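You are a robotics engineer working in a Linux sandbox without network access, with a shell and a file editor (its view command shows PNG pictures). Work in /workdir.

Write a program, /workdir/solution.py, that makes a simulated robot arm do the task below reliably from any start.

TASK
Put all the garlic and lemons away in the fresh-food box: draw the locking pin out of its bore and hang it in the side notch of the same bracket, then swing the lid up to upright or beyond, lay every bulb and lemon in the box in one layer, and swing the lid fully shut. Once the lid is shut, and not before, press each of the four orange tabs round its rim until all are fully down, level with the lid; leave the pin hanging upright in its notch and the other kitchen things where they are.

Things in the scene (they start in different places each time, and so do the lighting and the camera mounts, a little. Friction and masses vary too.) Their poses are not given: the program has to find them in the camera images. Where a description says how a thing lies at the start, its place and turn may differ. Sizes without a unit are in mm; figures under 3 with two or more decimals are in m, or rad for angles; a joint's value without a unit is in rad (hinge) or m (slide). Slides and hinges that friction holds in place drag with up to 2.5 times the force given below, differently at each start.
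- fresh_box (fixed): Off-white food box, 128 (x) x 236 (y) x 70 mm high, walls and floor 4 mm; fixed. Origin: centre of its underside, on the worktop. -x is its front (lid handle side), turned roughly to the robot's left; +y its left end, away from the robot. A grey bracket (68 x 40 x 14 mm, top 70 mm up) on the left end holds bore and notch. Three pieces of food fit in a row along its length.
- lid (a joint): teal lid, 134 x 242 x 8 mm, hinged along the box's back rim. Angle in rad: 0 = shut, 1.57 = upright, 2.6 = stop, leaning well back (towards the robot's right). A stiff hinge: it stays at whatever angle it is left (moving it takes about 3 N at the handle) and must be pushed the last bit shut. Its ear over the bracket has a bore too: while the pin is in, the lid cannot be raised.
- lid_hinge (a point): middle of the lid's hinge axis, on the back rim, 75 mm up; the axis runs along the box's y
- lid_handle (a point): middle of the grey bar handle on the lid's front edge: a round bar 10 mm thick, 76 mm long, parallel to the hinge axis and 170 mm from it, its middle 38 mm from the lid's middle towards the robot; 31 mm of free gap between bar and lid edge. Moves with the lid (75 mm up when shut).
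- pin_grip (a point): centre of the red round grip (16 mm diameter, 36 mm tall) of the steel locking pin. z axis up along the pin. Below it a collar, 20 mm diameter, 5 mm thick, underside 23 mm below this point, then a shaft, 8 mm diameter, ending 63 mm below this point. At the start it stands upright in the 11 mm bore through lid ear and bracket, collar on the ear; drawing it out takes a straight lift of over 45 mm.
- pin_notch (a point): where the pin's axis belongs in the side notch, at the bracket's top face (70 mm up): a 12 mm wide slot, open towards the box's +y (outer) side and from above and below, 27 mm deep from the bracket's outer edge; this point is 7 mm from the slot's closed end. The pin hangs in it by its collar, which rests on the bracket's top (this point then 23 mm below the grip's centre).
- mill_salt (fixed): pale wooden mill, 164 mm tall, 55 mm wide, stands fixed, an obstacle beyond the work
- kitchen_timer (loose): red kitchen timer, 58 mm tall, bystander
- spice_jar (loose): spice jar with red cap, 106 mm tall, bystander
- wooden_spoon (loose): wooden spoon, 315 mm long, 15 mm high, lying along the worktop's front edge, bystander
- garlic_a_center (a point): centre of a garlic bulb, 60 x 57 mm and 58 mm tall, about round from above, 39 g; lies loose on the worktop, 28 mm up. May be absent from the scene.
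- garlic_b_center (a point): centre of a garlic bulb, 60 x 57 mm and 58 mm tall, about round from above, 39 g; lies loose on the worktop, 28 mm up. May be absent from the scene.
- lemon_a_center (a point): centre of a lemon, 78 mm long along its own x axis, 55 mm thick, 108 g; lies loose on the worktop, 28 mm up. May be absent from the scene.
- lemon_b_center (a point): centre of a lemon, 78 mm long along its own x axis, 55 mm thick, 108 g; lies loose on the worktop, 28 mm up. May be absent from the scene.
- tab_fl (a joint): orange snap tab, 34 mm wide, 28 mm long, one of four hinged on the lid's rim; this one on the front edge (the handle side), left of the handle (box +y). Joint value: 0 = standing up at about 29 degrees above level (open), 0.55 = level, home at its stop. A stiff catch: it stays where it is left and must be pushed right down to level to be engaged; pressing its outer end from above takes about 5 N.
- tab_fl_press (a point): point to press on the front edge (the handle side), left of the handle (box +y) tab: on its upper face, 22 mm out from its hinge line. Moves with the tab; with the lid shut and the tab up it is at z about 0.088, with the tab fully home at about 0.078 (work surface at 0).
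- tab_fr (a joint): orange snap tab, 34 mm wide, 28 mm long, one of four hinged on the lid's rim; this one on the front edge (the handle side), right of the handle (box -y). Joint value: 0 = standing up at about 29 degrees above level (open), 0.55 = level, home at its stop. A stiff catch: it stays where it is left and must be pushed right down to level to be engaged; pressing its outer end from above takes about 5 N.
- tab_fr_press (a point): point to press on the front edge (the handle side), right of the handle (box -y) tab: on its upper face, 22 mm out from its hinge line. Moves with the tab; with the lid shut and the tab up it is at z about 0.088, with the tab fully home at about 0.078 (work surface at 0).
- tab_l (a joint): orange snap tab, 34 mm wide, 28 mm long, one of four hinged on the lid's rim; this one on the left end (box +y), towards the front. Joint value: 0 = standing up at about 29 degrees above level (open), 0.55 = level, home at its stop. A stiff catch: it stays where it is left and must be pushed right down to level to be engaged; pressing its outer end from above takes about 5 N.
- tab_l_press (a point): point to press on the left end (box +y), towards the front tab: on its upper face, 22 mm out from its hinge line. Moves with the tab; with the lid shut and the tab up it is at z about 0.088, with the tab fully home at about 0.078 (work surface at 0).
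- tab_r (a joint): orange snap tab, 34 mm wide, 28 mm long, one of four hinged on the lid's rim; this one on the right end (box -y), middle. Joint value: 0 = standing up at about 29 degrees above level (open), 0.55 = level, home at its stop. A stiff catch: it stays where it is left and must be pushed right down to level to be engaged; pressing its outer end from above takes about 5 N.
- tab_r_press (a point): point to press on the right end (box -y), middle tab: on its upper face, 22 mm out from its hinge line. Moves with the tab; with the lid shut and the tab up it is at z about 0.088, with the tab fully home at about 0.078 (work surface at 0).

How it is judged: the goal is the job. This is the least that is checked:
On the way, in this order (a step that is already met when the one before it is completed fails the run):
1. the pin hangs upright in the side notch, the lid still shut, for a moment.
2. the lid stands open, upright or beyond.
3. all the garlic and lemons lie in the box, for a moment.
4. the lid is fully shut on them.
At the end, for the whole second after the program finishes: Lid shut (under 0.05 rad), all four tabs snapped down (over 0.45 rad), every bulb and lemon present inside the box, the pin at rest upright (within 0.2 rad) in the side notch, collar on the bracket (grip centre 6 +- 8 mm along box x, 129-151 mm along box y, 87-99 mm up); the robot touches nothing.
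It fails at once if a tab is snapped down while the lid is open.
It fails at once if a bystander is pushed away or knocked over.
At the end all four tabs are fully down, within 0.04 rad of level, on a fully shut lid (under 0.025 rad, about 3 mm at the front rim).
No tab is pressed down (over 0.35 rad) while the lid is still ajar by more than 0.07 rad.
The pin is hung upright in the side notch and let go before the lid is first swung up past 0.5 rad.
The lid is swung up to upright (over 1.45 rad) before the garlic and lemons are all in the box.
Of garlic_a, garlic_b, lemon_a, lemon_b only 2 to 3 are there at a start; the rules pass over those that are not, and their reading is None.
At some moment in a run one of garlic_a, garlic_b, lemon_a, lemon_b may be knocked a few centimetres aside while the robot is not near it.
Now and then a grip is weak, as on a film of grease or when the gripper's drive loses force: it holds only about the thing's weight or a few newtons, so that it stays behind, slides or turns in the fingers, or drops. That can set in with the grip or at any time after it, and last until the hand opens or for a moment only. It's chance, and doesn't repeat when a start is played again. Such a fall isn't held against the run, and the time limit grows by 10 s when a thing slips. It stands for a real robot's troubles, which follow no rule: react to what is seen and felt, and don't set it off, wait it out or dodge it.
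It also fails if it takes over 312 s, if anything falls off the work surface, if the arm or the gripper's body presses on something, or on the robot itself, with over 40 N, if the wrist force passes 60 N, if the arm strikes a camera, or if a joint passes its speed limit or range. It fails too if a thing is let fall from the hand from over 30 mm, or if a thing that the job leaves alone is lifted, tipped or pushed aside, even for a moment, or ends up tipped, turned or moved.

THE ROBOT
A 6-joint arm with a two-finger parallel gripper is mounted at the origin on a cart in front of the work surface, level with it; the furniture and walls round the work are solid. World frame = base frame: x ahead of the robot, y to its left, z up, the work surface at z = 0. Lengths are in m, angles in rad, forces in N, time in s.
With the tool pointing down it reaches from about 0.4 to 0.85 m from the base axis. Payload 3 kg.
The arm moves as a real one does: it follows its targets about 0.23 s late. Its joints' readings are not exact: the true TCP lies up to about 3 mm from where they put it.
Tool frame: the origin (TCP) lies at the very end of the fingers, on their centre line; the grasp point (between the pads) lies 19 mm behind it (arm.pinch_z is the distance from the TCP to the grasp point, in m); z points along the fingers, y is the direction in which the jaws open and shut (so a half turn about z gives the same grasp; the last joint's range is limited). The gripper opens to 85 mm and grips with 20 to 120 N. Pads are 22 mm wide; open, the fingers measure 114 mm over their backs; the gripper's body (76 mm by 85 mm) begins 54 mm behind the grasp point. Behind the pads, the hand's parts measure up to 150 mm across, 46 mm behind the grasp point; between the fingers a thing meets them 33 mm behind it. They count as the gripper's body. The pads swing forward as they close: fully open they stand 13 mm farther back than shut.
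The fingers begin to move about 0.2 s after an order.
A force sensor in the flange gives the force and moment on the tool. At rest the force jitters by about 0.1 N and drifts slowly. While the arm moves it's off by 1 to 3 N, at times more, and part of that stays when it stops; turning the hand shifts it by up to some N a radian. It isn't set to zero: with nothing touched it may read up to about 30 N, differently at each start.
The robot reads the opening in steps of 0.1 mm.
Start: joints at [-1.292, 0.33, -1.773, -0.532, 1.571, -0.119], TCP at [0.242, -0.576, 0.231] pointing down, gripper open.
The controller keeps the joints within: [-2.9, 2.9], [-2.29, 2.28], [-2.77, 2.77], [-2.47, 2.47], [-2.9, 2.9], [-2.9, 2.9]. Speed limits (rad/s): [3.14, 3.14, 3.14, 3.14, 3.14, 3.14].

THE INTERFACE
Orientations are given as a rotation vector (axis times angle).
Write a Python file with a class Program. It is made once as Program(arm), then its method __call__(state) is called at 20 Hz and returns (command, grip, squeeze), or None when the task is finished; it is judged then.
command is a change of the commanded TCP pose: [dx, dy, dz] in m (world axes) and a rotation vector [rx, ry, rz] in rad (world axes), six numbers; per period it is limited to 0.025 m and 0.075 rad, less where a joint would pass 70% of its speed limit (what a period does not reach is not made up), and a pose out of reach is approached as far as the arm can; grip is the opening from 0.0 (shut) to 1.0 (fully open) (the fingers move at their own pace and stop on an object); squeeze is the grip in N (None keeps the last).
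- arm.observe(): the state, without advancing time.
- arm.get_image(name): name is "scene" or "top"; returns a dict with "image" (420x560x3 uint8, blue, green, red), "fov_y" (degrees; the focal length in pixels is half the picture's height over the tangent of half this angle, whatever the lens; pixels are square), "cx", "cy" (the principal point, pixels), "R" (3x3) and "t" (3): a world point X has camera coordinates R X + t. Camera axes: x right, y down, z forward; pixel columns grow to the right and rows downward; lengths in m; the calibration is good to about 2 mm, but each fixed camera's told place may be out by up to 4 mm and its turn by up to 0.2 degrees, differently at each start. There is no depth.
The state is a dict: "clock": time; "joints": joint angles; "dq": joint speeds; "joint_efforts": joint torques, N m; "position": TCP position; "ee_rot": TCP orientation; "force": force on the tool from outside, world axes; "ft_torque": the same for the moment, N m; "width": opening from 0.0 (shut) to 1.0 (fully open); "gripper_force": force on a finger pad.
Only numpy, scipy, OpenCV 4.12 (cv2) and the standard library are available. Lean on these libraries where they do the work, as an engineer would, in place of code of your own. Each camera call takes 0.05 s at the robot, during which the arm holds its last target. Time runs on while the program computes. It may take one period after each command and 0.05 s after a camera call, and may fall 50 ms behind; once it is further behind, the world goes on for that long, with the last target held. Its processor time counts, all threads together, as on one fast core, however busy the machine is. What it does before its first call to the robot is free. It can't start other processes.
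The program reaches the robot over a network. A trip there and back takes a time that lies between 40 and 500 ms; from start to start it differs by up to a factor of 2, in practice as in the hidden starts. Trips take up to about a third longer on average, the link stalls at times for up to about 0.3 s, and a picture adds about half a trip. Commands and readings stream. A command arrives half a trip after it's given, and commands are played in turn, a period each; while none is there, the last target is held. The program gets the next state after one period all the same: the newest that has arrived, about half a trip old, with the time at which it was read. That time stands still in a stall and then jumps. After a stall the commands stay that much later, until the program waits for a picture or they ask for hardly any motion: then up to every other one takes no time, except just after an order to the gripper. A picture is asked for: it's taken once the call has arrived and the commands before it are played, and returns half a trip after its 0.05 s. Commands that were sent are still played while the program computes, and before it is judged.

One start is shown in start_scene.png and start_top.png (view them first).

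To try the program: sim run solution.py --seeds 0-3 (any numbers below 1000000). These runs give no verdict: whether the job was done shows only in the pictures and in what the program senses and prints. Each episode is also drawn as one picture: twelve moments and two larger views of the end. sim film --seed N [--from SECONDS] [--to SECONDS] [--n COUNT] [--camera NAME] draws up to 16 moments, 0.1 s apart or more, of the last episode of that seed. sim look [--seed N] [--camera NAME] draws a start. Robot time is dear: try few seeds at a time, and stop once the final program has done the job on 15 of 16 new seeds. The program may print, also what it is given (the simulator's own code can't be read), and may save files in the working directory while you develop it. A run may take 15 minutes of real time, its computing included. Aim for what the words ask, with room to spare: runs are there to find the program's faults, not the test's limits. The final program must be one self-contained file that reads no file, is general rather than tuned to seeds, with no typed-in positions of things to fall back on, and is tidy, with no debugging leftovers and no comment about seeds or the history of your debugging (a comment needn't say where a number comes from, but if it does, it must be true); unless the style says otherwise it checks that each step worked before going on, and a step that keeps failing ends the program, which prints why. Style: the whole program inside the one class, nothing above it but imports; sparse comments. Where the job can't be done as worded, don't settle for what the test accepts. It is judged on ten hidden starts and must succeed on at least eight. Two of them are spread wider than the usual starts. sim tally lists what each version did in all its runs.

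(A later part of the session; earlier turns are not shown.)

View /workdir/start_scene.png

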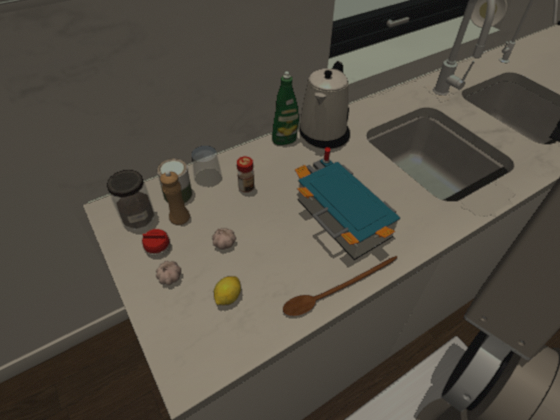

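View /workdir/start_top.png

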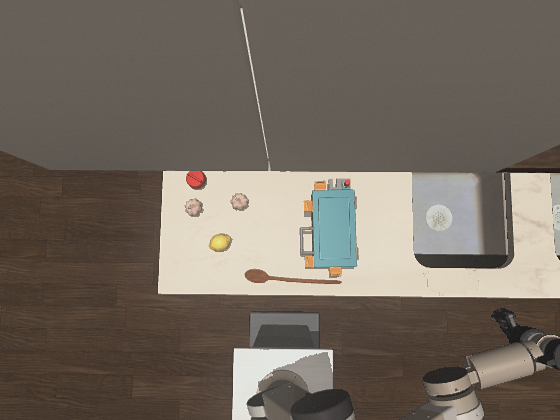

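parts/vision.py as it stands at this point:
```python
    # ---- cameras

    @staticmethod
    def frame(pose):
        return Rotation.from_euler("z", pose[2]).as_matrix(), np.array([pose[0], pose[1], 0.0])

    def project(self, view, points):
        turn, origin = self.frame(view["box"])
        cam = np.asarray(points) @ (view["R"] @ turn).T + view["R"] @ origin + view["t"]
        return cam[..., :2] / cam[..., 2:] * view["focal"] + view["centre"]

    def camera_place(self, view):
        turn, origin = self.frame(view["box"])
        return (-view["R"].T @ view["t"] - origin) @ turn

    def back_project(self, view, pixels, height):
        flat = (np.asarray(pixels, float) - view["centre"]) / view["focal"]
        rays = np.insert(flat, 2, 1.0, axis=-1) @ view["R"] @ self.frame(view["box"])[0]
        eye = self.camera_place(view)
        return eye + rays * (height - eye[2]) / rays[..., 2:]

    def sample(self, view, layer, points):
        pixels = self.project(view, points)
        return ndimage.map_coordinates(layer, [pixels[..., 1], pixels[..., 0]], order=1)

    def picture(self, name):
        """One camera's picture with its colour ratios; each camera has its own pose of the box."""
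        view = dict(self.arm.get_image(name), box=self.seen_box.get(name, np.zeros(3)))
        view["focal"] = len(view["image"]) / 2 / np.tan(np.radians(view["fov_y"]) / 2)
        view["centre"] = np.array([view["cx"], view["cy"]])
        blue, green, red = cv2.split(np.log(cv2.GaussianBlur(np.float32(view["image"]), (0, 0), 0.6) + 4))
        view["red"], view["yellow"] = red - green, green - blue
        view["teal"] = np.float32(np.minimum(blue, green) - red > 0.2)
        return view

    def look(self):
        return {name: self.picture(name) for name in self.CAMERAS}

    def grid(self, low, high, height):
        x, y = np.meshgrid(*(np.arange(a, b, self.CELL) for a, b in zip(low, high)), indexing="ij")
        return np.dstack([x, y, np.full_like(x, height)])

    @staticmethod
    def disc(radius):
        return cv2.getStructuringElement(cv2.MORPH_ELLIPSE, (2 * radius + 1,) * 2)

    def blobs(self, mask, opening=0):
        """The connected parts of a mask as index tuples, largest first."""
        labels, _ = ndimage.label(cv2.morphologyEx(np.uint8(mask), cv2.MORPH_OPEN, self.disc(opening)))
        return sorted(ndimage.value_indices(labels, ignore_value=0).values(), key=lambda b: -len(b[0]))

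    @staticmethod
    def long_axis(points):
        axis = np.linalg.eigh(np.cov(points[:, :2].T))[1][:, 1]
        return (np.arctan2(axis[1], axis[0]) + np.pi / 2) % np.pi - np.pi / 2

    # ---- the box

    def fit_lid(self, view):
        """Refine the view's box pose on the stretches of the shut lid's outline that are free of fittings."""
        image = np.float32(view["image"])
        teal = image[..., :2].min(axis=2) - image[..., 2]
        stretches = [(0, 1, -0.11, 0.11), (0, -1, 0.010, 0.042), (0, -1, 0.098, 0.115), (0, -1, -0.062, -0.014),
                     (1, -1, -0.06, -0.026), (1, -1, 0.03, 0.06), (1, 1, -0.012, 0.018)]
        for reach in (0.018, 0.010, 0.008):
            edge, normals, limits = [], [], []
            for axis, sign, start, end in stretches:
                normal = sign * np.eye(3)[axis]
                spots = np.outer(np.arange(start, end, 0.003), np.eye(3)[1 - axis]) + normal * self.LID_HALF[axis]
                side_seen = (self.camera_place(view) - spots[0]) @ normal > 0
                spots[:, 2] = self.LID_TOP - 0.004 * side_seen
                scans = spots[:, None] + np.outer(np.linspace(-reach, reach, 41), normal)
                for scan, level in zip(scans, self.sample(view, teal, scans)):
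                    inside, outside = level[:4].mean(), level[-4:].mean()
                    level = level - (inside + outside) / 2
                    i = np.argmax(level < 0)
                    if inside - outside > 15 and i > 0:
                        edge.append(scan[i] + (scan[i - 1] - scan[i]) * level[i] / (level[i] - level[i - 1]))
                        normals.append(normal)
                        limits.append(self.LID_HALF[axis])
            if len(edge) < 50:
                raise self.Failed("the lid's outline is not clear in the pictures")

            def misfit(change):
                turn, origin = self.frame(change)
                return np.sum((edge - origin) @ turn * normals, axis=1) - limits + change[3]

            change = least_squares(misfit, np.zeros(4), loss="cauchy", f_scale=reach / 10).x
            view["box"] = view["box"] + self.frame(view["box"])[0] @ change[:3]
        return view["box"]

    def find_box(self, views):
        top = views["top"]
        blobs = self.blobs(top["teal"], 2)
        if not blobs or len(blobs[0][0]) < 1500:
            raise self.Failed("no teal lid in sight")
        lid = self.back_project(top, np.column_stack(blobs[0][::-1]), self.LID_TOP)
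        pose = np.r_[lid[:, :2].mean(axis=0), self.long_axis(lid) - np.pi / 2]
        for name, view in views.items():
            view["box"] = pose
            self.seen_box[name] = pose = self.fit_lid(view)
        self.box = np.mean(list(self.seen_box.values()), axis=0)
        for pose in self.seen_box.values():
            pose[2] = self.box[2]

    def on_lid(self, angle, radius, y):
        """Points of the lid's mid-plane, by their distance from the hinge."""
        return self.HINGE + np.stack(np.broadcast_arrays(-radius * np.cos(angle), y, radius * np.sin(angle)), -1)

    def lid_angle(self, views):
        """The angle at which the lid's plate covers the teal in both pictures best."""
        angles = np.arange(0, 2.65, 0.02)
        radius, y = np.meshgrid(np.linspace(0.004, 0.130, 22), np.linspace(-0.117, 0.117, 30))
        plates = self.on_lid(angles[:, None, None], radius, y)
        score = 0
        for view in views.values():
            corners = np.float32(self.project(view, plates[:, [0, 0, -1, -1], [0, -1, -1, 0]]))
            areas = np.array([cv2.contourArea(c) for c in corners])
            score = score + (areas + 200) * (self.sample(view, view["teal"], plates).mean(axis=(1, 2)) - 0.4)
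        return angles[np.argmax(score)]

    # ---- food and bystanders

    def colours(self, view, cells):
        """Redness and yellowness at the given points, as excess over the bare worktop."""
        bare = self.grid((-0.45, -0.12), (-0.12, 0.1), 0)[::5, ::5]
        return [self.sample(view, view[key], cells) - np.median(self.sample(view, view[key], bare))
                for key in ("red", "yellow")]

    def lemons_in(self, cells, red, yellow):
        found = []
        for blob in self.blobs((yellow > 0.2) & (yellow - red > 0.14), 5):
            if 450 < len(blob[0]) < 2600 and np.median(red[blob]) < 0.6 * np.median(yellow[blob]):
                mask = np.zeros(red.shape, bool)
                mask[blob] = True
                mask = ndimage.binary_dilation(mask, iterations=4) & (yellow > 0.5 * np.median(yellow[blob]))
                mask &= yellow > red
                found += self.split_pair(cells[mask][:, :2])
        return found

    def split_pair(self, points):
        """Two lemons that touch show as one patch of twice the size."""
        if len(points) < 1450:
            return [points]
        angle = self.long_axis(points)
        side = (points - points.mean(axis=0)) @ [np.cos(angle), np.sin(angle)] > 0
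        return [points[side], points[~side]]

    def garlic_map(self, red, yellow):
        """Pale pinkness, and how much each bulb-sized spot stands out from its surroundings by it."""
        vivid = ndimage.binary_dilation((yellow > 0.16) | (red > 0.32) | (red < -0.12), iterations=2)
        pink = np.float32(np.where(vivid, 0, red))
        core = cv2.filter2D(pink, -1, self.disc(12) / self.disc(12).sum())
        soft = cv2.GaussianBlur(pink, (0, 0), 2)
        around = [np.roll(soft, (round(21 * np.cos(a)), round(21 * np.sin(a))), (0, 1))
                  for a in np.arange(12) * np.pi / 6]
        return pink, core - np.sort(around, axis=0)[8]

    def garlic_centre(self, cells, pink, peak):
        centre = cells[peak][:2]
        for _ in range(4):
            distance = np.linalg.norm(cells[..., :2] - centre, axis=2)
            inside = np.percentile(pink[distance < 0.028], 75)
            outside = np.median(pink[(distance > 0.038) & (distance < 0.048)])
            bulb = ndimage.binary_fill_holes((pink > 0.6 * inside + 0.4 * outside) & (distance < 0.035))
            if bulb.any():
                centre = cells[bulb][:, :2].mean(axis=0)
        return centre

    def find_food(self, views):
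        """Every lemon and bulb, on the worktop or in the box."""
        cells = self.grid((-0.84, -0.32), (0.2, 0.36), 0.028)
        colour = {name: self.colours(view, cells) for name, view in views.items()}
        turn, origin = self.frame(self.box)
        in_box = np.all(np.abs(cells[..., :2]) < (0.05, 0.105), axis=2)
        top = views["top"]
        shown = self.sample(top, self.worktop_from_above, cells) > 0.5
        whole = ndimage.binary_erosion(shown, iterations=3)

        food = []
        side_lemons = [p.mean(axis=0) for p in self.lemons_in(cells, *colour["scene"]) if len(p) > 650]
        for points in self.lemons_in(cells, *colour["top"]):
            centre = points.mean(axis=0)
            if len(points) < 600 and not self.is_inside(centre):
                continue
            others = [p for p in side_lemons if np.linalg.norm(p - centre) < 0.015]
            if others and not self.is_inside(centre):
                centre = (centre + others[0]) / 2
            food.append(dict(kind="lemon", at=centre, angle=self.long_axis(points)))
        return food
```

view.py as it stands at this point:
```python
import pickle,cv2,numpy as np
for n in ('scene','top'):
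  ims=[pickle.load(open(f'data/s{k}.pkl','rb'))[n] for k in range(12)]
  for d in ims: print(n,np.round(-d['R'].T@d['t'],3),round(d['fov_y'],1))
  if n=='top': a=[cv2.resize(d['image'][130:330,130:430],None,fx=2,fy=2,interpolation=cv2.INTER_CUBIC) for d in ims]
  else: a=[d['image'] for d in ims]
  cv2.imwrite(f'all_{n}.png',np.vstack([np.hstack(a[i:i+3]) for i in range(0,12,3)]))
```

```bash
cd /workdir; python3 - <<'E'
s=open('parts/vision.py').read()
s=s[:s.index('    def lemons_in')]+'''    def lemons_in(self, view, cells, red, yellow):
        lemons = []
        for blob in self.blobs((yellow > 0.2) & (yellow - red > 0.14), 5):
            level = np.median(yellow[blob])
            if not 450 < len(blob[0]) < 3000 or np.median(red[blob]) > 0.6 * level:
                continue
            mask = np.zeros(red.shape, bool)
            mask[blob] = True
            points = cells[ndimage.binary_dilation(mask, iterations=3) & (yellow > np.maximum(level / 2, red))]
            ray = self.camera_place(view) - points.mean(axis=0)
            slope = ray[:2] / ray[2]
            stretch = np.sqrt(1 + slope @ slope)
            parts = [points]
            if len(points) / stretch > 1250:
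                angle = self.long_axis(np.cov(points[:, :2].T))
                side = (points - points.mean(axis=0))[:, :2] @ (np.cos(angle), np.sin(angle)) > 0
                parts = [points[side], points[~side]]
            for part in parts:
                # A slanted view stretches the outline along the line of sight.
                spread = np.cov(part[:, :2].T) - np.outer(slope, slope) * 0.0275 ** 2 / 4
                lemons.append(dict(kind="lemon", at=part[:, :2].mean(axis=0), angle=self.long_axis(spread),
                                   whole=len(part) / stretch > 690, strength=level))
        return lemons

    def garlic_in(self, cells, red, yellow):
        """Bulb-sized spots that are pinker than their surroundings."""
        vivid = ndimage.binary_dilation((yellow > 0.16) | (red > 0.32) | (red < -0.15), iterations=2)
        pink = np.float32(np.where(vivid, 0, red))
        soft = cv2.GaussianBlur(pink, (0, 0), 1.5)

        def ring(radius):
            return np.sort([np.roll(soft, (round(radius * np.cos(a)), round(radius * np.sin(a))), (0, 1))
                            for a in np.arange(10) * np.pi / 5], axis=0)

        score = ring(9)[:5].mean(axis=0) - np.maximum(ring(21)[4:8].mean(axis=0), 0)
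        bulbs = []
        for i, j in np.argwhere((score == ndimage.maximum_filter(score, 31)) & (score > 0.03)):
            near = np.s_[max(i - 32, 0):i + 33, max(j - 32, 0):j + 33]
            centre, places = cells[i, j, :2], cells[near][..., :2]
            for _ in range(3):
                distance = np.linalg.norm(places - centre, axis=2)
                inside = np.percentile(pink[near][distance < 0.028], 75)
                outside = np.median(pink[near][(distance > 0.038) & (distance < 0.048)])
                bulb = ndimage.binary_fill_holes((pink[near] > (inside + outside) / 2) & (distance < 0.036))
                if bulb.any():
                    centre = places[bulb].mean(axis=0)
            if bulb.sum() > 350 and np.median(yellow[near][bulb]) < 0.7 * inside:
                bulbs.append(dict(kind="garlic", at=centre, angle=0.0, whole=bulb.sum() > 560, strength=score[i, j],
                                  dbg=(bulb.sum(), round(inside,3), round(np.median(yellow[near][bulb]),3))))
        return bulbs

    def food_in(self, view, low, high):
        cells = self.grid(low, high, 0.028)
        red, yellow = self.colours(view, cells)
        return self.lemons_in(view, cells, red, yellow) + self.garlic_in(cells, red, yellow)
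'''
s=s.replace("""    def long_axis(points):
        axis = np.linalg.eigh(np.cov(points[:, :2].T))[1][:, 1]""","""    def long_axis(spread):
        axis = np.linalg.eigh(spread)[1][:, 1]""").replace("self.long_axis(lid)","self.long_axis(np.cov(lid[:, :2].T))")
open('parts/vision.py','w').write(s)
E
cat > tv.py <<'E'
import pickle,numpy as np,time,cv2
exec(open('parts/head.py').read()+open('parts/vision.py').read())
class Arm:
    def __init__(s,d): s.d=d
    def get_image(s,n): return s.d[n]
def mk(k):
    P=Program(); P.arm=Arm(pickle.load(open(f'data/s{k}.pkl','rb'))); P.seen_box={}; v=P.look(); P.find_box(v); return P,v
if __name__=='__main__':
 for k in range(48):
    t=time.process_time(); P,v=mk(k); t1=time.process_time()
    F={n:P.food_in(v[n],(-.84,-.32),(.1,.36)) for n in v}; t2=time.process_time()
    print(k,((P.seen_box['top']-P.seen_box['scene'])*1000).round(1)[:2],'lid',P.lid_angle(v),round(t1-t,2),round(t2-t1,2))
    R,o=P.frame(P.box)
    for f in F['scene']:
        m=[g for g in F['top'] if np.linalg.norm(g['at']-f['at'])<.02]
        w=(R[:2,:2]@f['at']+o[:2]).round(3)
        if m:
            g=m[0]; g['u']=1; print('   ',f['kind'][0],w,((g['at']-f['at'])*1000).round(1),round(np.degrees(g['angle']-f['angle'])),round(f['strength'],3),round(g['strength'],3),int(f['whole']),int(g['whole']),*map(float,f.get('dbg',())),*map(float,g.get('dbg',())))
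        else: print('    SCENE ONLY',f['kind'],w,round(f['strength'],3),*map(float,f.get('dbg',())))
    for f in F['top']:
        if 'u' not in f: print('    TOP ONLY',f['kind'],(R[:2,:2]@f['at']+o[:2]).round(3),round(f['strength'],3),*map(float,f.get('dbg',())))
E
python3 tv.py
```

```text
0 [ 8.7 -1. ] lid 0.02 0.07 0.13
    l [0.468 0.216] [-2.5 -2.8] 2 0.658 0.528 1 1
    l [0.558 0.076] [-2.8 -2.1] 1 0.663 0.527 0 1
    SCENE ONLY garlic [0.493 0.527] 0.086 574.0 0.2160000056028366 0.12399999797344208
    SCENE ONLY garlic [0.438 0.516] 0.034 635.0 0.21199999749660492 0.12399999797344208
    SCENE ONLY garlic [0.379 0.439] 0.098 881.0 0.19599999487400055 0.10700000077486038
    SCENE ONLY garlic [0.495 0.442] 0.036 898.0 0.17599999904632568 0.09000000357627869
    g [0.604 0.275] [-0.7  0.6] 0 0.074 0.076 1 1 653.0 0.08399999886751175 0.0010000000474974513 564.0 0.09000000357627869 -0.0020000000949949026
    SCENE ONLY garlic [0.165 0.154] 0.081 552.0 0.1550000011920929 0.06499999761581421
    SCENE ONLY garlic [0.164 0.057] 0.054 586.0 0.14900000393390656 0.057999998331069946
    SCENE ONLY garlic [ 0.164 -0.025] 0.078 565.0 0.16099999845027924 0.0689999982714653
    SCENE ONLY garlic [0.786 0.02 ] 0.058 422.0 0.11599999666213989 0.057999998331069946
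    TOP ONLY garlic [0.666 0.545] 0.074 712.0 0.22300000488758087 0.11800000071525574
    TOP ONLY garlic [0.697 0.437] 0.043 892.0 0.21400000154972076 0.10999999940395355
    TOP ONLY garlic [0.195 0.147] 0.056 593.0 0.22200000286102295 0.12200000137090683
    TOP ONLY garlic [0.293 0.053] 0.099 819.0 0.21199999749660492 0.11999999731779099
    TOP ONLY garlic [ 0.293 -0.003] 0.095 813.0 0.20999999344348907 0.12399999797344208
    TOP ONLY garlic [ 0.293 -0.048] 0.096 813.0 0.210999995470047 0.12399999797344208
    TOP ONLY garlic [ 0.184 -0.139] 0.121 612.0 0.21799999475479126 0.11599999666213989
1 [ 7.5 -6.3] lid 0.0 0.07 0.11
    SCENE ONLY lemon [ 0.884 -0.202] 0.492
    l [0.546 0.198] [-2.6 -1.6] 0 0.93 0.519 0 1
    l [0.481 0.308] [-3.5 -2. ] 2 0.899 0.52 0 1
    g [0.625 0.298] [-0.3  2.7] 0 0.083 0.1 1 1 636.0 0.10199999809265137 -0.0020000000949949026 561.0 0.12399999797344208 0.0
    TOP ONLY garlic [0.702 0.442] 0.049 878.0 0.15399999916553497 0.10400000214576721
    TOP ONLY garlic [0.331 0.444] 0.066 468.0 0.1589999943971634 0.09000000357627869
2 [-2.3  1.9] lid 0.0 0.06 0.12
    l [0.604 0.101] [-1.8 -1. ] -1 0.906 0.514 0 1
    l [0.527 0.218] [-2.1 -1.5] 1 0.887 0.519 0 1
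    SCENE ONLY garlic [0.483 0.642] 0.081 402.0 0.20999999344348907 0.11999999731779099
    SCENE ONLY garlic [0.468 0.605] 0.096 689.0 0.2070000022649765 0.12200000137090683
    SCENE ONLY garlic [0.455 0.559] 0.058 870.0 0.2070000022649765 0.12600000202655792
    SCENE ONLY garlic [0.461 0.521] 0.059 763.0 0.210999995470047 0.125
    SCENE ONLY garlic [0.368 0.44 ] 0.07 418.0 0.210999995470047 0.13300000131130219
    SCENE ONLY garlic [0.46  0.443] 0.163 774.0 0.20600000023841858 0.1289999932050705
    g [0.591 0.289] [0.6 1.7] 0 0.094 0.079 1 0 633.0 0.10400000214576721 -0.006000000052154064 560.0 0.0949999988079071 -0.003000000026077032
    SCENE ONLY garlic [0.832 0.296] 0.031 774.0 0.041999999433755875 -0.019999999552965164
    TOP ONLY garlic [0.668 0.753] 0.068 588.0 0.17499999701976776 0.1120000034570694
    TOP ONLY garlic [0.689 0.442] 0.031 844.0 0.16300000250339508 0.10899999737739563
3 [-1.4 -3.8] lid 0.0 0.06 0.11
    l [0.69  0.137] [-0.3 -1.6] 0 0.817 0.537 1 1
    l [0.511 0.135] [-0.1 -1.2] 0 0.878 0.54 0 1
    SCENE ONLY garlic [0.444 0.512] 0.078 453.0 0.22100000083446503 0.13500000536441803
    SCENE ONLY garlic [0.446 0.463] 0.049 392.0 0.21799999475479126 0.1340000033378601
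    g [0.466 0.287] [1.9 2.4] 0 0.089 0.081 1 0 605.0 0.10300000011920929 -0.0010000000474974513 555.0 0.0949999988079071 -0.0010000000474974513
    TOP ONLY garlic [0.674 0.711] 0.073 528.0 0.2199999988079071 0.11999999731779099
    TOP ONLY garlic [0.691 0.436] 0.064 901.0 0.2160000056028366 0.11599999666213989
4 [-3.7  0.4] lid 0.0 0.06 0.12
    l [0.601 0.258] [1.1 0.4] 1 0.754 0.587 0 1
    SCENE ONLY garlic [0.503 0.639] 0.101 964.0 0.2370000034570694 0.07400000095367432
    SCENE ONLY garlic [0.984 0.563] 0.042 549.0 0.08799999952316284 -0.027000000700354576
    SCENE ONLY garlic [0.507 0.447] 0.067 806.0 0.2280000001192093 0.07100000232458115
    SCENE ONLY garlic [0.362 0.441] 0.09 894.0 0.22599999606609344 0.054999999701976776
    SCENE ONLY garlic [0.784 0.288] 0.032 874.0 0.09700000286102295 -0.012000000104308128
    SCENE ONLY garlic [0.793 0.194] 0.131 634.0 0.20800000429153442 0.12300000339746475
    SCENE ONLY garlic [0.295 0.2  ] 0.045 393.0 0.0820000022649765 -0.024000000208616257
    SCENE ONLY garlic [0.937 0.118] 0.068 575.0 0.0860000029206276 -0.02500000037252903
    g [0.444 0.171] [2.7 5.7] 0 0.14 0.142 1 1 667.0 0.17000000178813934 -0.0020000000949949026 608.0 0.18400000035762787 0.04600000008940697
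    SCENE ONLY garlic [0.829 0.09 ] 0.033 1000.0 0.0729999989271164 -0.024000000208616257
    g [0.29 0.12] [3.9 5.6] 0 0.031 0.096 1 1 581.0 0.0820000022649765 -0.02500000037252903 729.0 0.23000000417232513 0.05999999865889549
    SCENE ONLY garlic [0.479 0.055] 0.053 754.0 0.07800000160932541 -0.008999999612569809
    SCENE ONLY garlic [0.644 0.034] 0.046 670.0 0.07800000160932541 -0.01899999938905239
    SCENE ONLY garlic [ 0.927 -0.01 ] 0.031 472.0 0.0820000022649765 -0.027000000700354576
    SCENE ONLY garlic [0.789 0.012] 0.141 651.0 0.20600000023841858 0.06800000369548798
    SCENE ONLY garlic [ 0.45  -0.006] 0.041 795.0 0.06800000369548798 -0.010999999940395355
    g [ 0.287 -0.069] [-8.7  5.1] 0 0.044 0.091 1 1 647.0 0.08399999886751175 -0.023000000044703484 773.0 0.2290000021457672 0.05999999865889549
    TOP ONLY garlic [0.688 0.436] 0.048 810.0 0.2290000021457672 0.05400000140070915
    TOP ONLY garlic [0.333 0.439] 0.066 527.0 0.2290000021457672 0.0560000017285347
    TOP ONLY garlic [0.299 0.175] 0.096 642.0 0.23000000417232513 0.05900000035762787
    TOP ONLY garlic [0.581 0.06 ] 0.035 415.0 0.08299999684095383 0.014999999664723873
5 [-4.4 -0.7] lid 0.02 0.06 0.12
    l [0.563 0.194] [ 0.1 -0. ] 1 0.864 0.576 1 1
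    SCENE ONLY lemon [ 0.886 -0.206] 0.501
    SCENE ONLY garlic [1.002 0.571] 0.042 473.0 0.09700000286102295 -0.03099999949336052
    SCENE ONLY garlic [0.505 0.631] 0.107 747.0 0.2329999953508377 0.0860000029206276
    SCENE ONLY garlic [0.5   0.446] 0.071 800.0 0.2329999953508377 0.08799999952316284
    SCENE ONLY garlic [0.382 0.438] 0.101 848.0 0.22699999809265137 0.07599999755620956
    SCENE ONLY garlic [0.862 0.296] 0.031 825.0 0.15700000524520874 -0.017999999225139618
    SCENE ONLY garlic [0.95  0.198] 0.045 457.0 0.10100000351667404 -0.028999999165534973
    SCENE ONLY garlic [0.942 0.116] 0.086 567.0 0.10499999672174454 -0.02800000086426735
    SCENE ONLY garlic [0.839 0.106] 0.04 851.0 0.09000000357627869 -0.03200000151991844
    g [0.429 0.164] [2.6 7.1] 0 0.17 0.143 1 1 723.0 0.19200000166893005 -0.0020000000949949026 586.0 0.19699999690055847 0.05000000074505806
    SCENE ONLY garlic [0.756 0.084] 0.073 705.0 0.14900000393390656 -0.008999999612569809
    g [0.29  0.091] [-18.    3.2] 0 0.03 0.087 1 1 632.0 0.0989999994635582 -0.029999999329447746 721.0 0.2290000021457672 0.03999999910593033
    SCENE ONLY garlic [ 0.93  -0.011] 0.046 466.0 0.09799999743700027 -0.032999999821186066
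    SCENE ONLY garlic [0.477 0.004] 0.058 787.0 0.0989999994635582 -0.01600000075995922
    SCENE ONLY garlic [ 0.634 -0.025] 0.057 816.0 0.09799999743700027 -0.027000000700354576
    SCENE ONLY garlic [ 0.572 -0.021] 0.036 690.0 0.08900000154972076 -0.03400000184774399
    SCENE ONLY garlic [ 0.444 -0.062] 0.065 876.0 0.09099999815225601 -0.014000000432133675
    SCENE ONLY garlic [ 0.271 -0.116] 0.075 799.0 0.10000000149011612 -0.03200000151991844
    SCENE ONLY garlic [ 0.817 -0.213] 0.044 464.0 0.10199999809265137 -0.017999999225139618
    TOP ONLY garlic [0.71  0.436] 0.046 900.0 0.21699999272823334 0.0689999982714653
    TOP ONLY garlic [0.353 0.443] 0.055 584.0 0.2240000069141388 0.057999998331069946
    TOP ONLY garlic [0.532 0.012] 0.052 502.0 0.09200000017881393 0.019999999552965164
    TOP ONLY garlic [0.569 0.004] 0.05 503.0 0.09700000286102295 0.01899999938905239
    TOP ONLY garlic [ 0.292 -0.058] 0.046 845.0 0.23000000417232513 0.04100000113248825
6 [-2.6 -1.6] lid 0.0 0.06 0.11
    l [0.544 0.103] [-0.5 -1.7] -2 0.706 0.475 0 1
    SCENE ONLY lemon [ 0.903 -0.218] 0.43
    SCENE ONLY garlic [0.52  0.639] 0.155 790.0 0.23000000417232513 0.08799999952316284
    SCENE ONLY garlic [0.912 0.581] 0.037 427.0 0.05000000074505806 -0.023000000044703484
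    SCENE ONLY garlic [0.517 0.447] 0.081 806.0 0.23199999332427979 0.07599999755620956
    SCENE ONLY garlic [0.381 0.44 ] 0.15 867.0 0.2150000035762787 0.05999999865889549
    g [0.59  0.282] [3.2 1.4] 0 0.118 0.136 1 1 669.0 0.14800000190734863 -0.0020000000949949026 624.0 0.16300000250339508 0.009999999776482582
    SCENE ONLY garlic [0.275 0.082] 0.031 464.0 0.04699999839067459 -0.02199999988079071
    SCENE ONLY garlic [ 0.268 -0.205] 0.044 617.0 0.04899999871850014 -0.023000000044703484
    TOP ONLY garlic [0.677 0.654] 0.041 579.0 0.24199999868869781 0.06300000101327896
    TOP ONLY garlic [0.701 0.445] 0.037 577.0 0.1979999989271164 0.04100000113248825
    TOP ONLY garlic [0.287 0.37 ] 0.075 651.0 0.22599999606609344 0.05700000002980232
    TOP ONLY garlic [0.741 0.213] 0.043 749.0 0.08900000154972076 -0.004999999888241291
    TOP ONLY garlic [0.274 0.184] 0.051 390.0 0.19300000369548798 0.03999999910593033
    TOP ONLY garlic [0.294 0.049] 0.042 855.0 0.16500000655651093 0.023000000044703484
    TOP ONLY garlic [ 0.294 -0.025] 0.042 840.0 0.1599999964237213 0.024000000208616257
    TOP ONLY garlic [ 0.295 -0.095] 0.04 847.0 0.1550000011920929 0.02500000037252903
7 [ 6.2 -1.6] lid 0.0 0.06 0.11
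    l [0.647 0.273] [-1.6 -3. ] 4 0.781 0.556 0 1
    g [0.461 0.305] [1.1 0.1] 0 0.079 0.123 1 1 606.0 0.09300000220537186 -0.0010000000474974513 590.0 0.13899999856948853 -0.0020000000949949026
    g [0.465 0.174] [2. 1.] 0 0.084 0.123 1 1 600.0 0.10100000351667404 -0.0020000000949949026 579.0 0.13899999856948853 -0.0010000000474974513
    SCENE ONLY garlic [0.753 0.082] 0.046 435.0 0.11599999666213989 0.05299999937415123
    TOP ONLY garlic [0.67  0.755] 0.053 467.0 0.18700000643730164 0.0989999994635582
    TOP ONLY garlic [0.684 0.443] 0.043 697.0 0.18400000035762787 0.07999999821186066
    TOP ONLY garlic [0.256 0.152] 0.044 490.0 0.1899999976158142 0.05299999937415123
    TOP ONLY garlic [0.295 0.064] 0.105 762.0 0.1850000023841858 0.04800000041723251
    TOP ONLY garlic [0.295 0.003] 0.102 769.0 0.1850000023841858 0.04699999839067459
    TOP ONLY garlic [ 0.295 -0.052] 0.093 746.0 0.18199999630451202 0.04899999871850014
8 [-5.   0.1] lid 0.0 0.06 0.11
    l [0.498 0.312] [ 1.4 -1.1] 1 0.734 0.572 0 1
    SCENE ONLY garlic [0.406 0.53 ] 0.041 511.0 0.17100000381469727 0.09399999678134918
    SCENE ONLY garlic [0.498 0.544] 0.056 754.0 0.1770000010728836 0.09799999743700027
    SCENE ONLY garlic [0.495 0.449] 0.036 799.0 0.14900000393390656 0.07699999958276749
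    SCENE ONLY garlic [0.36  0.439] 0.09 856.0 0.15000000596046448 0.0689999982714653
    SCENE ONLY garlic [0.286 0.327] 0.037 779.0 0.04699999839067459 -0.023000000044703484
    SCENE ONLY garlic [0.805 0.175] 0.101 478.0 0.17900000512599945 0.12399999797344208
    g [0.641 0.155] [3.8 1.4] 0 0.111 0.163 1 1 687.0 0.13899999856948853 -0.004000000189989805 639.0 0.20100000500679016 0.050999999046325684
    SCENE ONLY garlic [0.77  0.015] 0.098 577.0 0.17000000178813934 0.06599999964237213
    TOP ONLY garlic [0.707 0.545] 0.036 398.0 0.210999995470047 0.06199999898672104
    TOP ONLY garlic [0.714 0.44 ] 0.035 682.0 0.2150000035762787 0.05700000002980232
    TOP ONLY garlic [0.204 0.148] 0.055 543.0 0.23000000417232513 0.039000000804662704
    TOP ONLY garlic [0.291 0.084] 0.062 909.0 0.23000000417232513 0.03999999910593033
    TOP ONLY garlic [0.291 0.002] 0.064 899.0 0.23000000417232513 0.04100000113248825
    TOP ONLY garlic [ 0.188 -0.14 ] 0.058 567.0 0.22499999403953552 0.035999998450279236
9 [0.6 0.1] lid 0.02 0.06 0.12
    l [0.384 0.276] [ 0.4 -0.6] 2 0.806 0.464 0 1
    SCENE ONLY garlic [0.455 0.618] 0.121 667.0 0.21799999475479126 0.12300000339746475
    SCENE ONLY garlic [0.44  0.558] 0.055 713.0 0.2199999988079071 0.12600000202655792
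    SCENE ONLY garlic [0.438 0.519] 0.033 541.0 0.22100000083446503 0.12200000137090683
    SCENE ONLY garlic [0.441 0.448] 0.079 911.0 0.20999999344348907 0.11599999666213989
    SCENE ONLY garlic [0.488 0.444] 0.084 891.0 0.210999995470047 0.11100000143051147
    g [0.594 0.299] [2.  1.6] 0 0.074 0.073 1 0 654.0 0.0860000029206276 0.0010000000474974513 547.0 0.09300000220537186 -0.0010000000474974513
    g [0.601 0.164] [2.  1.4] 0 0.08 0.075 1 0 653.0 0.09200000017881393 -0.0020000000949949026 545.0 0.09200000017881393 -0.0010000000474974513
    SCENE ONLY garlic [ 0.796 -0.012] 0.07 537.0 0.12300000339746475 0.08100000023841858
    TOP ONLY garlic [0.669 0.641] 0.036 683.0 0.18700000643730164 0.0949999988079071
    TOP ONLY garlic [0.698 0.438] 0.048 885.0 0.14900000393390656 0.0729999989271164
    TOP ONLY garlic [0.366 0.061] 0.196 567.0 0.27399998903274536 0.14499999582767487
10 [ 8.2 -2. ] lid 0.0 0.06 0.11
    SCENE ONLY lemon [ 0.887 -0.209] 0.468
    l [0.376 0.284] [-1.2 -1.2] 0 0.955 0.561 1 1
    SCENE ONLY garlic [0.508 0.594] 0.107 723.0 0.19200000166893005 0.11999999731779099
    SCENE ONLY garlic [0.395 0.44 ] 0.134 836.0 0.18799999356269836 0.0860000029206276
    SCENE ONLY garlic [0.499 0.446] 0.06 899.0 0.1940000057220459 0.10400000214576721
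    SCENE ONLY garlic [0.846 0.293] 0.04 918.0 0.09700000286102295 -0.00800000037997961
    g [0.448 0.163] [1.8 1.1] 0 0.118 0.125 1 1 630.0 0.13899999856948853 -0.004000000189989805 602.0 0.16200000047683716 0.01899999938905239
    TOP ONLY garlic [0.715 0.64 ] 0.054 408.0 0.19300000369548798 0.07800000160932541
    TOP ONLY garlic [0.717 0.44 ] 0.036 881.0 0.19099999964237213 0.06499999761581421
    TOP ONLY garlic [0.665 0.245] 0.031 357.0 0.06499999761581421 0.014000000432133675
    TOP ONLY garlic [0.236 0.146] 0.072 506.0 0.21199999749660492 0.06300000101327896
    TOP ONLY garlic [0.289 0.041] 0.044 918.0 0.2070000022649765 0.06300000101327896
    TOP ONLY garlic [ 0.289 -0.058] 0.037 916.0 0.20499999821186066 0.0729999989271164
    TOP ONLY garlic [ 0.534 -0.098] 0.033 613.0 0.05900000035762787 0.007000000216066837
11 [-1.4 -1.3] lid 0.0 0.06 0.11
    l [0.463 0.365] [-0.4 -0.4] -1 0.93 0.532 0 1
    l [0.421 0.239] [-0.6 -0.6] -180 0.898 0.536 0 1
    SCENE ONLY lemon [ 0.867 -0.199] 0.387
12 [-1.5  0.9] lid 0.0 0.06 0.11
    l [0.464 0.061] [-1.4 -1.7] 1 0.615 0.526 0 1
    l [0.591 0.272] [-1.  -2.1] -1 0.67 0.53 0 1
    SCENE ONLY garlic [0.505 0.626] 0.105 787.0 0.22200000286102295 0.12399999797344208
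    SCENE ONLY garlic [0.385 0.443] 0.112 884.0 0.19300000369548798 0.0989999994635582
    SCENE ONLY garlic [0.498 0.449] 0.037 869.0 0.1720000058412552 0.07800000160932541
    g [0.455 0.306] [1.1 0.6] 0 0.085 0.078 1 1 602.0 0.09600000083446503 -0.0020000000949949026 562.0 0.0949999988079071 0.0
    SCENE ONLY garlic [ 0.765 -0.005] 0.071 506.0 0.12300000339746475 0.07500000298023224
< truncated lines 182-453 >
...c [ 0.223 -0.154] 0.082 534.0 0.2240000069141388 0.10999999940395355
    TOP ONLY garlic [ 0.631 -0.154] 0.035 558.0 0.052000001072883606 0.02199999988079071
    TOP ONLY garlic [ 0.552 -0.155] 0.032 686.0 0.05400000140070915 0.02199999988079071
34 [-4.9 -4.8] lid 0.0 0.06 0.11
    l [0.428 0.345] [-0.   0.6] -1 0.674 0.462 1 1
    SCENE ONLY garlic [0.368 0.436] 0.066 856.0 0.10499999672174454 0.07100000232458115
    g [0.642 0.162] [4.  1.6] 0 0.087 0.133 1 1 628.0 0.12099999934434891 -0.004000000189989805 666.0 0.15700000524520874 0.00800000037997961
    SCENE ONLY garlic [0.77  0.046] 0.102 726.0 0.15000000596046448 0.10499999672174454
    TOP ONLY garlic [0.67 0.73] 0.037 598.0 0.19200000166893005 0.07000000029802322
    TOP ONLY garlic [0.24  0.706] 0.032 378.0 0.1860000044107437 0.0729999989271164
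    TOP ONLY garlic [0.697 0.067] 0.058 464.0 0.16500000655651093 0.07800000160932541
    TOP ONLY garlic [0.296 0.036] 0.05 762.0 0.11800000071525574 0.020999999716877937
    TOP ONLY garlic [ 0.296 -0.035] 0.045 734.0 0.125 0.020999999716877937
35 [-0.6  6.7] lid 0.0 0.06 0.11
    l [0.587 0.104] [-1.3 -1.3] -2 0.844 0.411 1 1
    l [0.427 0.298] [-1.1 -0.9] 1 0.921 0.42 0 1
    SCENE ONLY lemon [ 0.875 -0.21 ] 0.445
    g [0.587 0.291] [2. 2.] 0 0.103 0.109 1 1 662.0 0.10700000077486038 -0.0020000000949949026 574.0 0.12700000405311584 0.0010000000474974513
    TOP ONLY garlic [0.668 0.636] 0.033 664.0 0.15600000321865082 0.08500000089406967
    TOP ONLY garlic [0.372 0.076] 0.234 632.0 0.28200000524520874 0.11800000071525574
    TOP ONLY garlic [0.292 0.042] 0.042 837.0 0.10100000351667404 0.01899999938905239
    TOP ONLY garlic [ 0.292 -0.028] 0.043 815.0 0.10899999737739563 0.02800000086426735
    TOP ONLY garlic [ 0.234 -0.155] 0.033 519.0 0.11100000143051147 0.026000000536441803
36 [-1.8 -5. ] lid 0.0 0.06 0.12
    l [0.59  0.324] [-0.9 -4.5] 0 0.942 0.502 0 1
    l [0.559 0.178] [-1.  -3.7] 2 0.89 0.477 0 1
    SCENE ONLY garlic [0.498 0.592] 0.057 787.0 0.1860000044107437 0.10100000351667404
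    SCENE ONLY garlic [0.873 0.545] 0.048 424.0 0.054999999701976776 -0.03099999949336052
    SCENE ONLY garlic [0.493 0.442] 0.081 903.0 0.1860000044107437 0.10199999809265137
    SCENE ONLY garlic [0.368 0.438] 0.109 859.0 0.1770000010728836 0.09200000017881393
    SCENE ONLY garlic [0.284 0.322] 0.042 780.0 0.05299999937415123 -0.028999999165534973
    SCENE ONLY garlic [0.858 0.295] 0.038 705.0 0.10499999672174454 -0.013000000268220901
    g [0.446 0.289] [2.7 0.3] 0 0.145 0.142 1 1 641.0 0.16300000250339508 -0.004999999888241291 649.0 0.1770000010728836 0.008999999612569809
    SCENE ONLY garlic [ 0.585 -0.149] 0.031 719.0 0.04399999976158142 -0.017999999225139618
    SCENE ONLY garlic [ 0.749 -0.244] 0.031 707.0 0.05400000140070915 -0.012000000104308128
    SCENE ONLY garlic [ 0.817 -0.296] 0.057 842.0 0.05999999865889549 -0.004999999888241291
    TOP ONLY garlic [0.712 0.593] 0.034 475.0 0.19099999964237213 0.04800000041723251
    TOP ONLY garlic [0.712 0.444] 0.032 772.0 0.1770000010728836 0.03999999910593033
    TOP ONLY garlic [0.229 0.149] 0.047 726.0 0.16899999976158142 0.014000000432133675
    TOP ONLY garlic [0.718 0.109] 0.126 549.0 0.19200000166893005 0.0989999994635582
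    TOP ONLY garlic [0.285 0.035] 0.034 916.0 0.1459999978542328 0.017000000923871994
    TOP ONLY garlic [ 0.289 -0.095] 0.038 763.0 0.1509999930858612 0.024000000208616257
    TOP ONLY garlic [ 0.459 -0.12 ] 0.031 442.0 0.06499999761581421 -0.0010000000474974513
    TOP ONLY garlic [ 0.219 -0.153] 0.033 627.0 0.15299999713897705 0.003000000026077032
37 [3.1 0.6] lid 0.0 0.06 0.11
    l [0.5   0.236] [-0.2 -1.9] 2 0.638 0.552 0 1
    l [0.395 0.315] [-0.2 -1.4] -2 0.711 0.557 1 1
    SCENE ONLY garlic [0.342 0.441] 0.08 872.0 0.12700000405311584 0.08799999952316284
    g [0.611 0.143] [1.6 1.1] 0 0.064 0.122 1 1 637.0 0.07900000363588333 0.0010000000474974513 592.0 0.16099999845027924 -0.0010000000474974513
    SCENE ONLY garlic [0.77 0.01] 0.082 572.0 0.10999999940395355 0.06400000303983688
    TOP ONLY garlic [0.67  0.611] 0.053 697.0 0.2150000035762787 0.0560000017285347
    TOP ONLY garlic [0.691 0.443] 0.034 766.0 0.20900000631809235 0.03799999877810478
    TOP ONLY garlic [0.296 0.044] 0.085 800.0 0.21199999749660492 0.041999999433755875
    TOP ONLY garlic [ 0.296 -0.031] 0.08 793.0 0.20999999344348907 0.05000000074505806
    TOP ONLY garlic [ 0.296 -0.065] 0.082 806.0 0.210999995470047 0.05400000140070915
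    TOP ONLY garlic [ 0.204 -0.136] 0.071 447.0 0.20800000429153442 0.03799999877810478
38 [3.3 6. ] lid 0.02 0.06 0.12
    l [0.53  0.039] [-1.5 -0.7] -3 0.929 0.481 0 1
    SCENE ONLY lemon [ 0.9   -0.202] 0.497
    SCENE ONLY garlic [0.508 0.634] 0.064 878.0 0.19599999487400055 0.12200000137090683
    SCENE ONLY garlic [0.363 0.439] 0.126 852.0 0.1889999955892563 0.10899999737739563
    SCENE ONLY garlic [0.506 0.446] 0.062 884.0 0.19699999690055847 0.12099999934434891
    g [0.455 0.299] [2.4 2.6] 0 0.138 0.134 1 1 621.0 0.14499999582767487 -0.003000000026077032 594.0 0.15199999511241913 -0.0
    SCENE ONLY garlic [0.839 0.296] 0.033 918.0 0.10100000351667404 -0.0010000000474974513
    g [0.602 0.286] [1.8 4. ] 0 0.113 0.135 1 1 612.0 0.14399999380111694 -0.004000000189989805 599.0 0.15700000524520874 -0.003000000026077032
    SCENE ONLY garlic [0.777 0.022] 0.036 667.0 0.10100000351667404 0.019999999552965164
    TOP ONLY garlic [0.685 0.681] 0.049 392.0 0.20100000500679016 0.06700000166893005
    TOP ONLY garlic [0.711 0.437] 0.03 898.0 0.16899999976158142 0.041999999433755875
    TOP ONLY garlic [0.646 0.115] 0.089 452.0 0.15700000524520874 0.07999999821186066
    TOP ONLY garlic [0.292 0.076] 0.039 874.0 0.14900000393390656 0.019999999552965164
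    TOP ONLY garlic [ 0.293 -0.084] 0.047 859.0 0.15399999916553497 0.02199999988079071
39 [-2.2  1.8] lid 0.0 0.06 0.11
    l [0.559 0.051] [ 0.1 -2.1] -2 0.657 0.571 0 1
    SCENE ONLY garlic [0.414 0.543] 0.042 598.0 0.16500000655651093 0.10199999809265137
    SCENE ONLY garlic [0.51  0.551] 0.042 613.0 0.14800000190734863 0.08699999749660492
    SCENE ONLY garlic [0.511 0.448] 0.031 789.0 0.11100000143051147 0.0560000017285347
    SCENE ONLY garlic [0.35  0.438] 0.063 859.0 0.12200000137090683 0.061000000685453415
    g [0.613 0.303] [4.5 1.6] 0 0.088 0.15 1 1 649.0 0.11599999666213989 -0.003000000026077032 629.0 0.17599999904632568 0.024000000208616257
    SCENE ONLY garlic [0.804 0.026] 0.1 592.0 0.15399999916553497 0.07599999755620956
    TOP ONLY garlic [0.699 0.436] 0.043 881.0 0.2029999941587448 0.0729999989271164
    TOP ONLY garlic [0.239 0.137] 0.067 751.0 0.21400000154972076 0.04899999871850014
    TOP ONLY garlic [0.294 0.015] 0.073 861.0 0.20900000631809235 0.04699999839067459
    TOP ONLY garlic [ 0.295 -0.034] 0.069 838.0 0.20800000429153442 0.04699999839067459
    TOP ONLY garlic [ 0.206 -0.152] 0.061 402.0 0.20399999618530273 0.04100000113248825
    TOP ONLY garlic [ 0.654 -0.285] 0.035 426.0 0.06199999898672104 -0.032999999821186066
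40 [-2.9  3.7] lid 0.0 0.06 0.11
    l [0.527 0.074] [-0.3 -0.8] -1 0.883 0.421 0 1
    SCENE ONLY garlic [0.449 0.611] 0.098 640.0 0.21899999678134918 0.12800000607967377
    SCENE ONLY garlic [0.442 0.548] 0.068 550.0 0.22200000286102295 0.1289999932050705
    SCENE ONLY garlic [0.443 0.497] 0.08 687.0 0.2199999988079071 0.13099999725818634
    SCENE ONLY garlic [0.444 0.432] 0.052 408.0 0.21400000154972076 0.13300000131130219
    g [0.443 0.158] [2.7 2. ] 0 0.082 0.076 1 0 616.0 0.09399999678134918 -0.0 544.0 0.08799999952316284 -0.0010000000474974513
    TOP ONLY garlic [0.68  0.753] 0.089 360.0 0.210999995470047 0.1120000034570694
    TOP ONLY garlic [0.706 0.434] 0.037 899.0 0.1850000023841858 0.09200000017881393
    TOP ONLY garlic [0.236 0.158] 0.058 496.0 0.1899999976158142 0.11900000274181366
    TOP ONLY garlic [0.29  0.048] 0.055 871.0 0.1770000010728836 0.11299999803304672
    TOP ONLY garlic [ 0.291 -0.041] 0.064 867.0 0.18700000643730164 0.11299999803304672
    TOP ONLY garlic [ 0.29  -0.094] 0.061 832.0 0.1860000044107437 0.11299999803304672
41 [-7.5 -9.1] lid 0.04 0.06 0.11
    l [0.574 0.262] [ 0.1 -1. ] -2 0.961 0.488 0 1
    l [0.41  0.161] [-0.5  0.3] 0 0.962 0.484 0 1
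    g [0.472 0.299] [2.5 2.5] 0 0.085 0.099 1 1 612.0 0.10000000149011612 0.0020000000949949026 594.0 0.11400000005960464 0.0
    TOP ONLY garlic [0.717 0.738] 0.057 487.0 0.15299999713897705 0.10499999672174454
    TOP ONLY garlic [0.714 0.436] 0.037 895.0 0.1420000046491623 0.07699999958276749
    TOP ONLY garlic [0.289 0.08 ] 0.04 883.0 0.13300000131130219 0.04800000041723251
    TOP ONLY garlic [ 0.289 -0.026] 0.04 895.0 0.13199999928474426 0.04699999839067459
    TOP ONLY garlic [ 0.29  -0.079] 0.042 823.0 0.13199999928474426 0.05299999937415123
    TOP ONLY garlic [ 0.29  -0.173] 0.038 672.0 0.12999999523162842 0.05299999937415123
42 [-0.8 -0.5] lid 0.0 0.06 0.11
    l [0.531 0.054] [-0.4 -0.6] 0 0.861 0.45 1 1
    SCENE ONLY lemon [ 0.87  -0.199] 0.353
    SCENE ONLY garlic [0.496 0.613] 0.091 957.0 0.21199999749660492 0.10899999737739563
    SCENE ONLY garlic [0.505 0.553] 0.031 769.0 0.21299999952316284 0.10400000214576721
    SCENE ONLY garlic [0.359 0.437] 0.144 848.0 0.20200000703334808 0.052000001072883606
    SCENE ONLY garlic [0.504 0.445] 0.066 784.0 0.21400000154972076 0.09600000083446503
    SCENE ONLY garlic [0.284 0.333] 0.034 834.0 0.039000000804662704 -0.02500000037252903
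    g [0.455 0.292] [2.7 4.3] 0 0.123 0.111 1 1 652.0 0.14300000667572021 -0.004000000189989805 605.0 0.13300000131130219 -0.003000000026077032
    TOP ONLY garlic [0.712 0.687] 0.053 608.0 0.18000000715255737 0.05000000074505806
    TOP ONLY garlic [0.226 0.143] 0.048 566.0 0.14399999380111694 0.014000000432133675
    TOP ONLY garlic [0.695 0.126] 0.087 554.0 0.13600000739097595 0.07900000363588333
    TOP ONLY garlic [0.412 0.079] 0.238 574.0 0.29899999499320984 0.13600000739097595
    TOP ONLY garlic [0.29  0.047] 0.033 905.0 0.12999999523162842 0.01600000075995922
    TOP ONLY garlic [ 0.29  -0.021] 0.032 912.0 0.13699999451637268 0.017999999225139618
    TOP ONLY garlic [ 0.738 -0.02 ] 0.031 719.0 0.05400000140070915 -0.00800000037997961
    TOP ONLY garlic [ 0.291 -0.07 ] 0.038 907.0 0.1420000046491623 0.026000000536441803
43 [ 0.3 -1.9] lid 0.0 0.06 0.12
    l [0.464 0.227] [-1.4 -3.4] 0 0.632 0.546 0 1
    g [0.602 0.306] [ 0.7 -2.5] 0 0.069 0.134 1 1 641.0 0.08500000089406967 -0.0010000000474974513 617.0 0.17599999904632568 0.012000000104308128
    g [0.618 0.167] [ 0.9 -1.7] 0 0.081 0.139 1 1 654.0 0.09200000017881393 -0.0020000000949949026 602.0 0.1720000058412552 0.014999999664723873
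    SCENE ONLY garlic [0.764 0.015] 0.083 558.0 0.12200000137090683 0.06800000369548798
    TOP ONLY garlic [0.671 0.683] 0.046 422.0 0.19499999284744263 0.09099999815225601
    TOP ONLY garlic [0.237 0.157] 0.055 621.0 0.19900000095367432 0.02500000037252903
    TOP ONLY garlic [0.293 0.054] 0.078 789.0 0.1940000057220459 0.029999999329447746
    TOP ONLY garlic [ 0.295 -0.054] 0.078 789.0 0.19200000166893005 0.029999999329447746
    TOP ONLY garlic [ 0.536 -0.056] 0.032 545.0 0.07100000232458115 -0.004000000189989805
44 [ 5.9 -7.5] lid 0.0 0.06 0.11
    SCENE ONLY lemon [ 0.885 -0.202] 0.432
    SCENE ONLY garlic [0.443 0.605] 0.118 777.0 0.20600000023841858 0.12999999523162842
    SCENE ONLY garlic [0.443 0.56 ] 0.102 766.0 0.21299999952316284 0.12999999523162842
    SCENE ONLY garlic [0.445 0.485] 0.119 749.0 0.2150000035762787 0.1289999932050705
    SCENE ONLY garlic [0.298 0.429] 0.068 509.0 0.21799999475479126 0.13099999725818634
    SCENE ONLY garlic [0.444 0.442] 0.156 759.0 0.22200000286102295 0.13099999725818634
    g [0.62  0.303] [3.5 2.6] 0 0.091 0.074 1 0 665.0 0.10300000011920929 -0.004999999888241291 546.0 0.09000000357627869 -0.006000000052154064
    g [0.465 0.162] [2.1 3.3] 0 0.084 0.071 1 0 631.0 0.09399999678134918 -0.0020000000949949026 552.0 0.09000000357627869 -0.0
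    TOP ONLY garlic [0.675 0.655] 0.071 516.0 0.1860000044107437 0.11299999803304672
    TOP ONLY garlic [0.703 0.438] 0.034 887.0 0.1770000010728836 0.10700000077486038
    TOP ONLY garlic [0.237 0.14 ] 0.122 657.0 0.1860000044107437 0.11500000208616257
    TOP ONLY garlic [0.293 0.054] 0.066 871.0 0.1850000023841858 0.11500000208616257
    TOP ONLY garlic [ 0.295 -0.021] 0.068 853.0 0.1850000023841858 0.11500000208616257
    TOP ONLY garlic [ 0.295 -0.141] 0.04 535.0 0.18199999630451202 0.11999999731779099
45 [ 7.3 -4. ] lid 0.0 0.07 0.12
    l [0.635 0.253] [-2.3 -3.1] -3 0.687 0.541 0 1
    SCENE ONLY garlic [0.505 0.632] 0.037 354.0 0.17599999904632568 0.11400000005960464
    SCENE ONLY garlic [0.516 0.626] 0.051 711.0 0.17800000309944153 0.11400000005960464
    SCENE ONLY garlic [0.818 0.59 ] 0.032 493.0 0.035999998450279236 -0.029999999329447746
    SCENE ONLY garlic [0.348 0.435] 0.085 853.0 0.1340000033378601 0.06400000303983688
    g [0.458 0.304] [1.1 0.8] 0 0.1 0.145 1 1 612.0 0.11900000274181366 -0.0010000000474974513 630.0 0.1720000058412552 -0.003000000026077032
    SCENE ONLY garlic [0.769 0.036] 0.086 549.0 0.15000000596046448 0.05999999865889549
    TOP ONLY garlic [0.712 0.641] 0.044 433.0 0.19200000166893005 0.04600000008940697
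    TOP ONLY garlic [0.715 0.436] 0.042 895.0 0.1940000057220459 0.03799999877810478
    TOP ONLY garlic [0.225 0.148] 0.06 565.0 0.21199999749660492 0.024000000208616257
    TOP ONLY garlic [0.29  0.095] 0.05 832.0 0.20600000023841858 0.032999999821186066
    TOP ONLY garlic [0.289 0.005] 0.074 887.0 0.20399999618530273 0.028999999165534973
    TOP ONLY garlic [ 0.514 -0.087] 0.032 525.0 0.05700000002980232 -0.010999999940395355
    TOP ONLY garlic [ 0.287 -0.115] 0.064 895.0 0.20200000703334808 0.03099999949336052
    TOP ONLY garlic [ 0.236 -0.131] 0.052 678.0 0.18299999833106995 0.004000000189989805
46 [0.9 1. ] lid 0.0 0.06 0.1
    g [0.623 0.303] [2.3 0.6] 0 0.101 0.074 1 1 672.0 0.10899999737739563 -0.00800000037997961 561.0 0.09600000083446503 -0.0010000000474974513
    g [0.602 0.161] [2.8 0.8] 0 0.094 0.073 1 0 655.0 0.10999999940395355 -0.007000000216066837 555.0 0.09600000083446503 -0.003000000026077032
47 [1.3 3.4] lid 0.0 0.06 0.1
    l [0.37  0.233] [-0.1  0.4] -1 0.894 0.576 1 1
    g [0.605 0.279] [2.2 3.2] 0 0.088 0.081 1 1 637.0 0.10300000011920929 -0.003000000026077032 573.0 0.09700000286102295 -0.0010000000474974513
    SCENE ONLY garlic [0.765 0.085] 0.053 413.0 0.1080000028014183 0.06400000303983688
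    TOP ONLY garlic [0.711 0.439] 0.043 893.0 0.1550000011920929 0.09399999678134918
    TOP ONLY garlic [0.236 0.144] 0.079 720.0 0.17599999904632568 0.08100000023841858
    TOP ONLY garlic [0.293 0.034] 0.061 878.0 0.17100000381469727 0.07500000298023224
    TOP ONLY garlic [ 0.293 -0.092] 0.061 862.0 0.17000000178813934 0.07900000363588333
    TOP ONLY garlic [ 0.244 -0.156] 0.079 534.0 0.15800000727176666 0.07599999755620956
```

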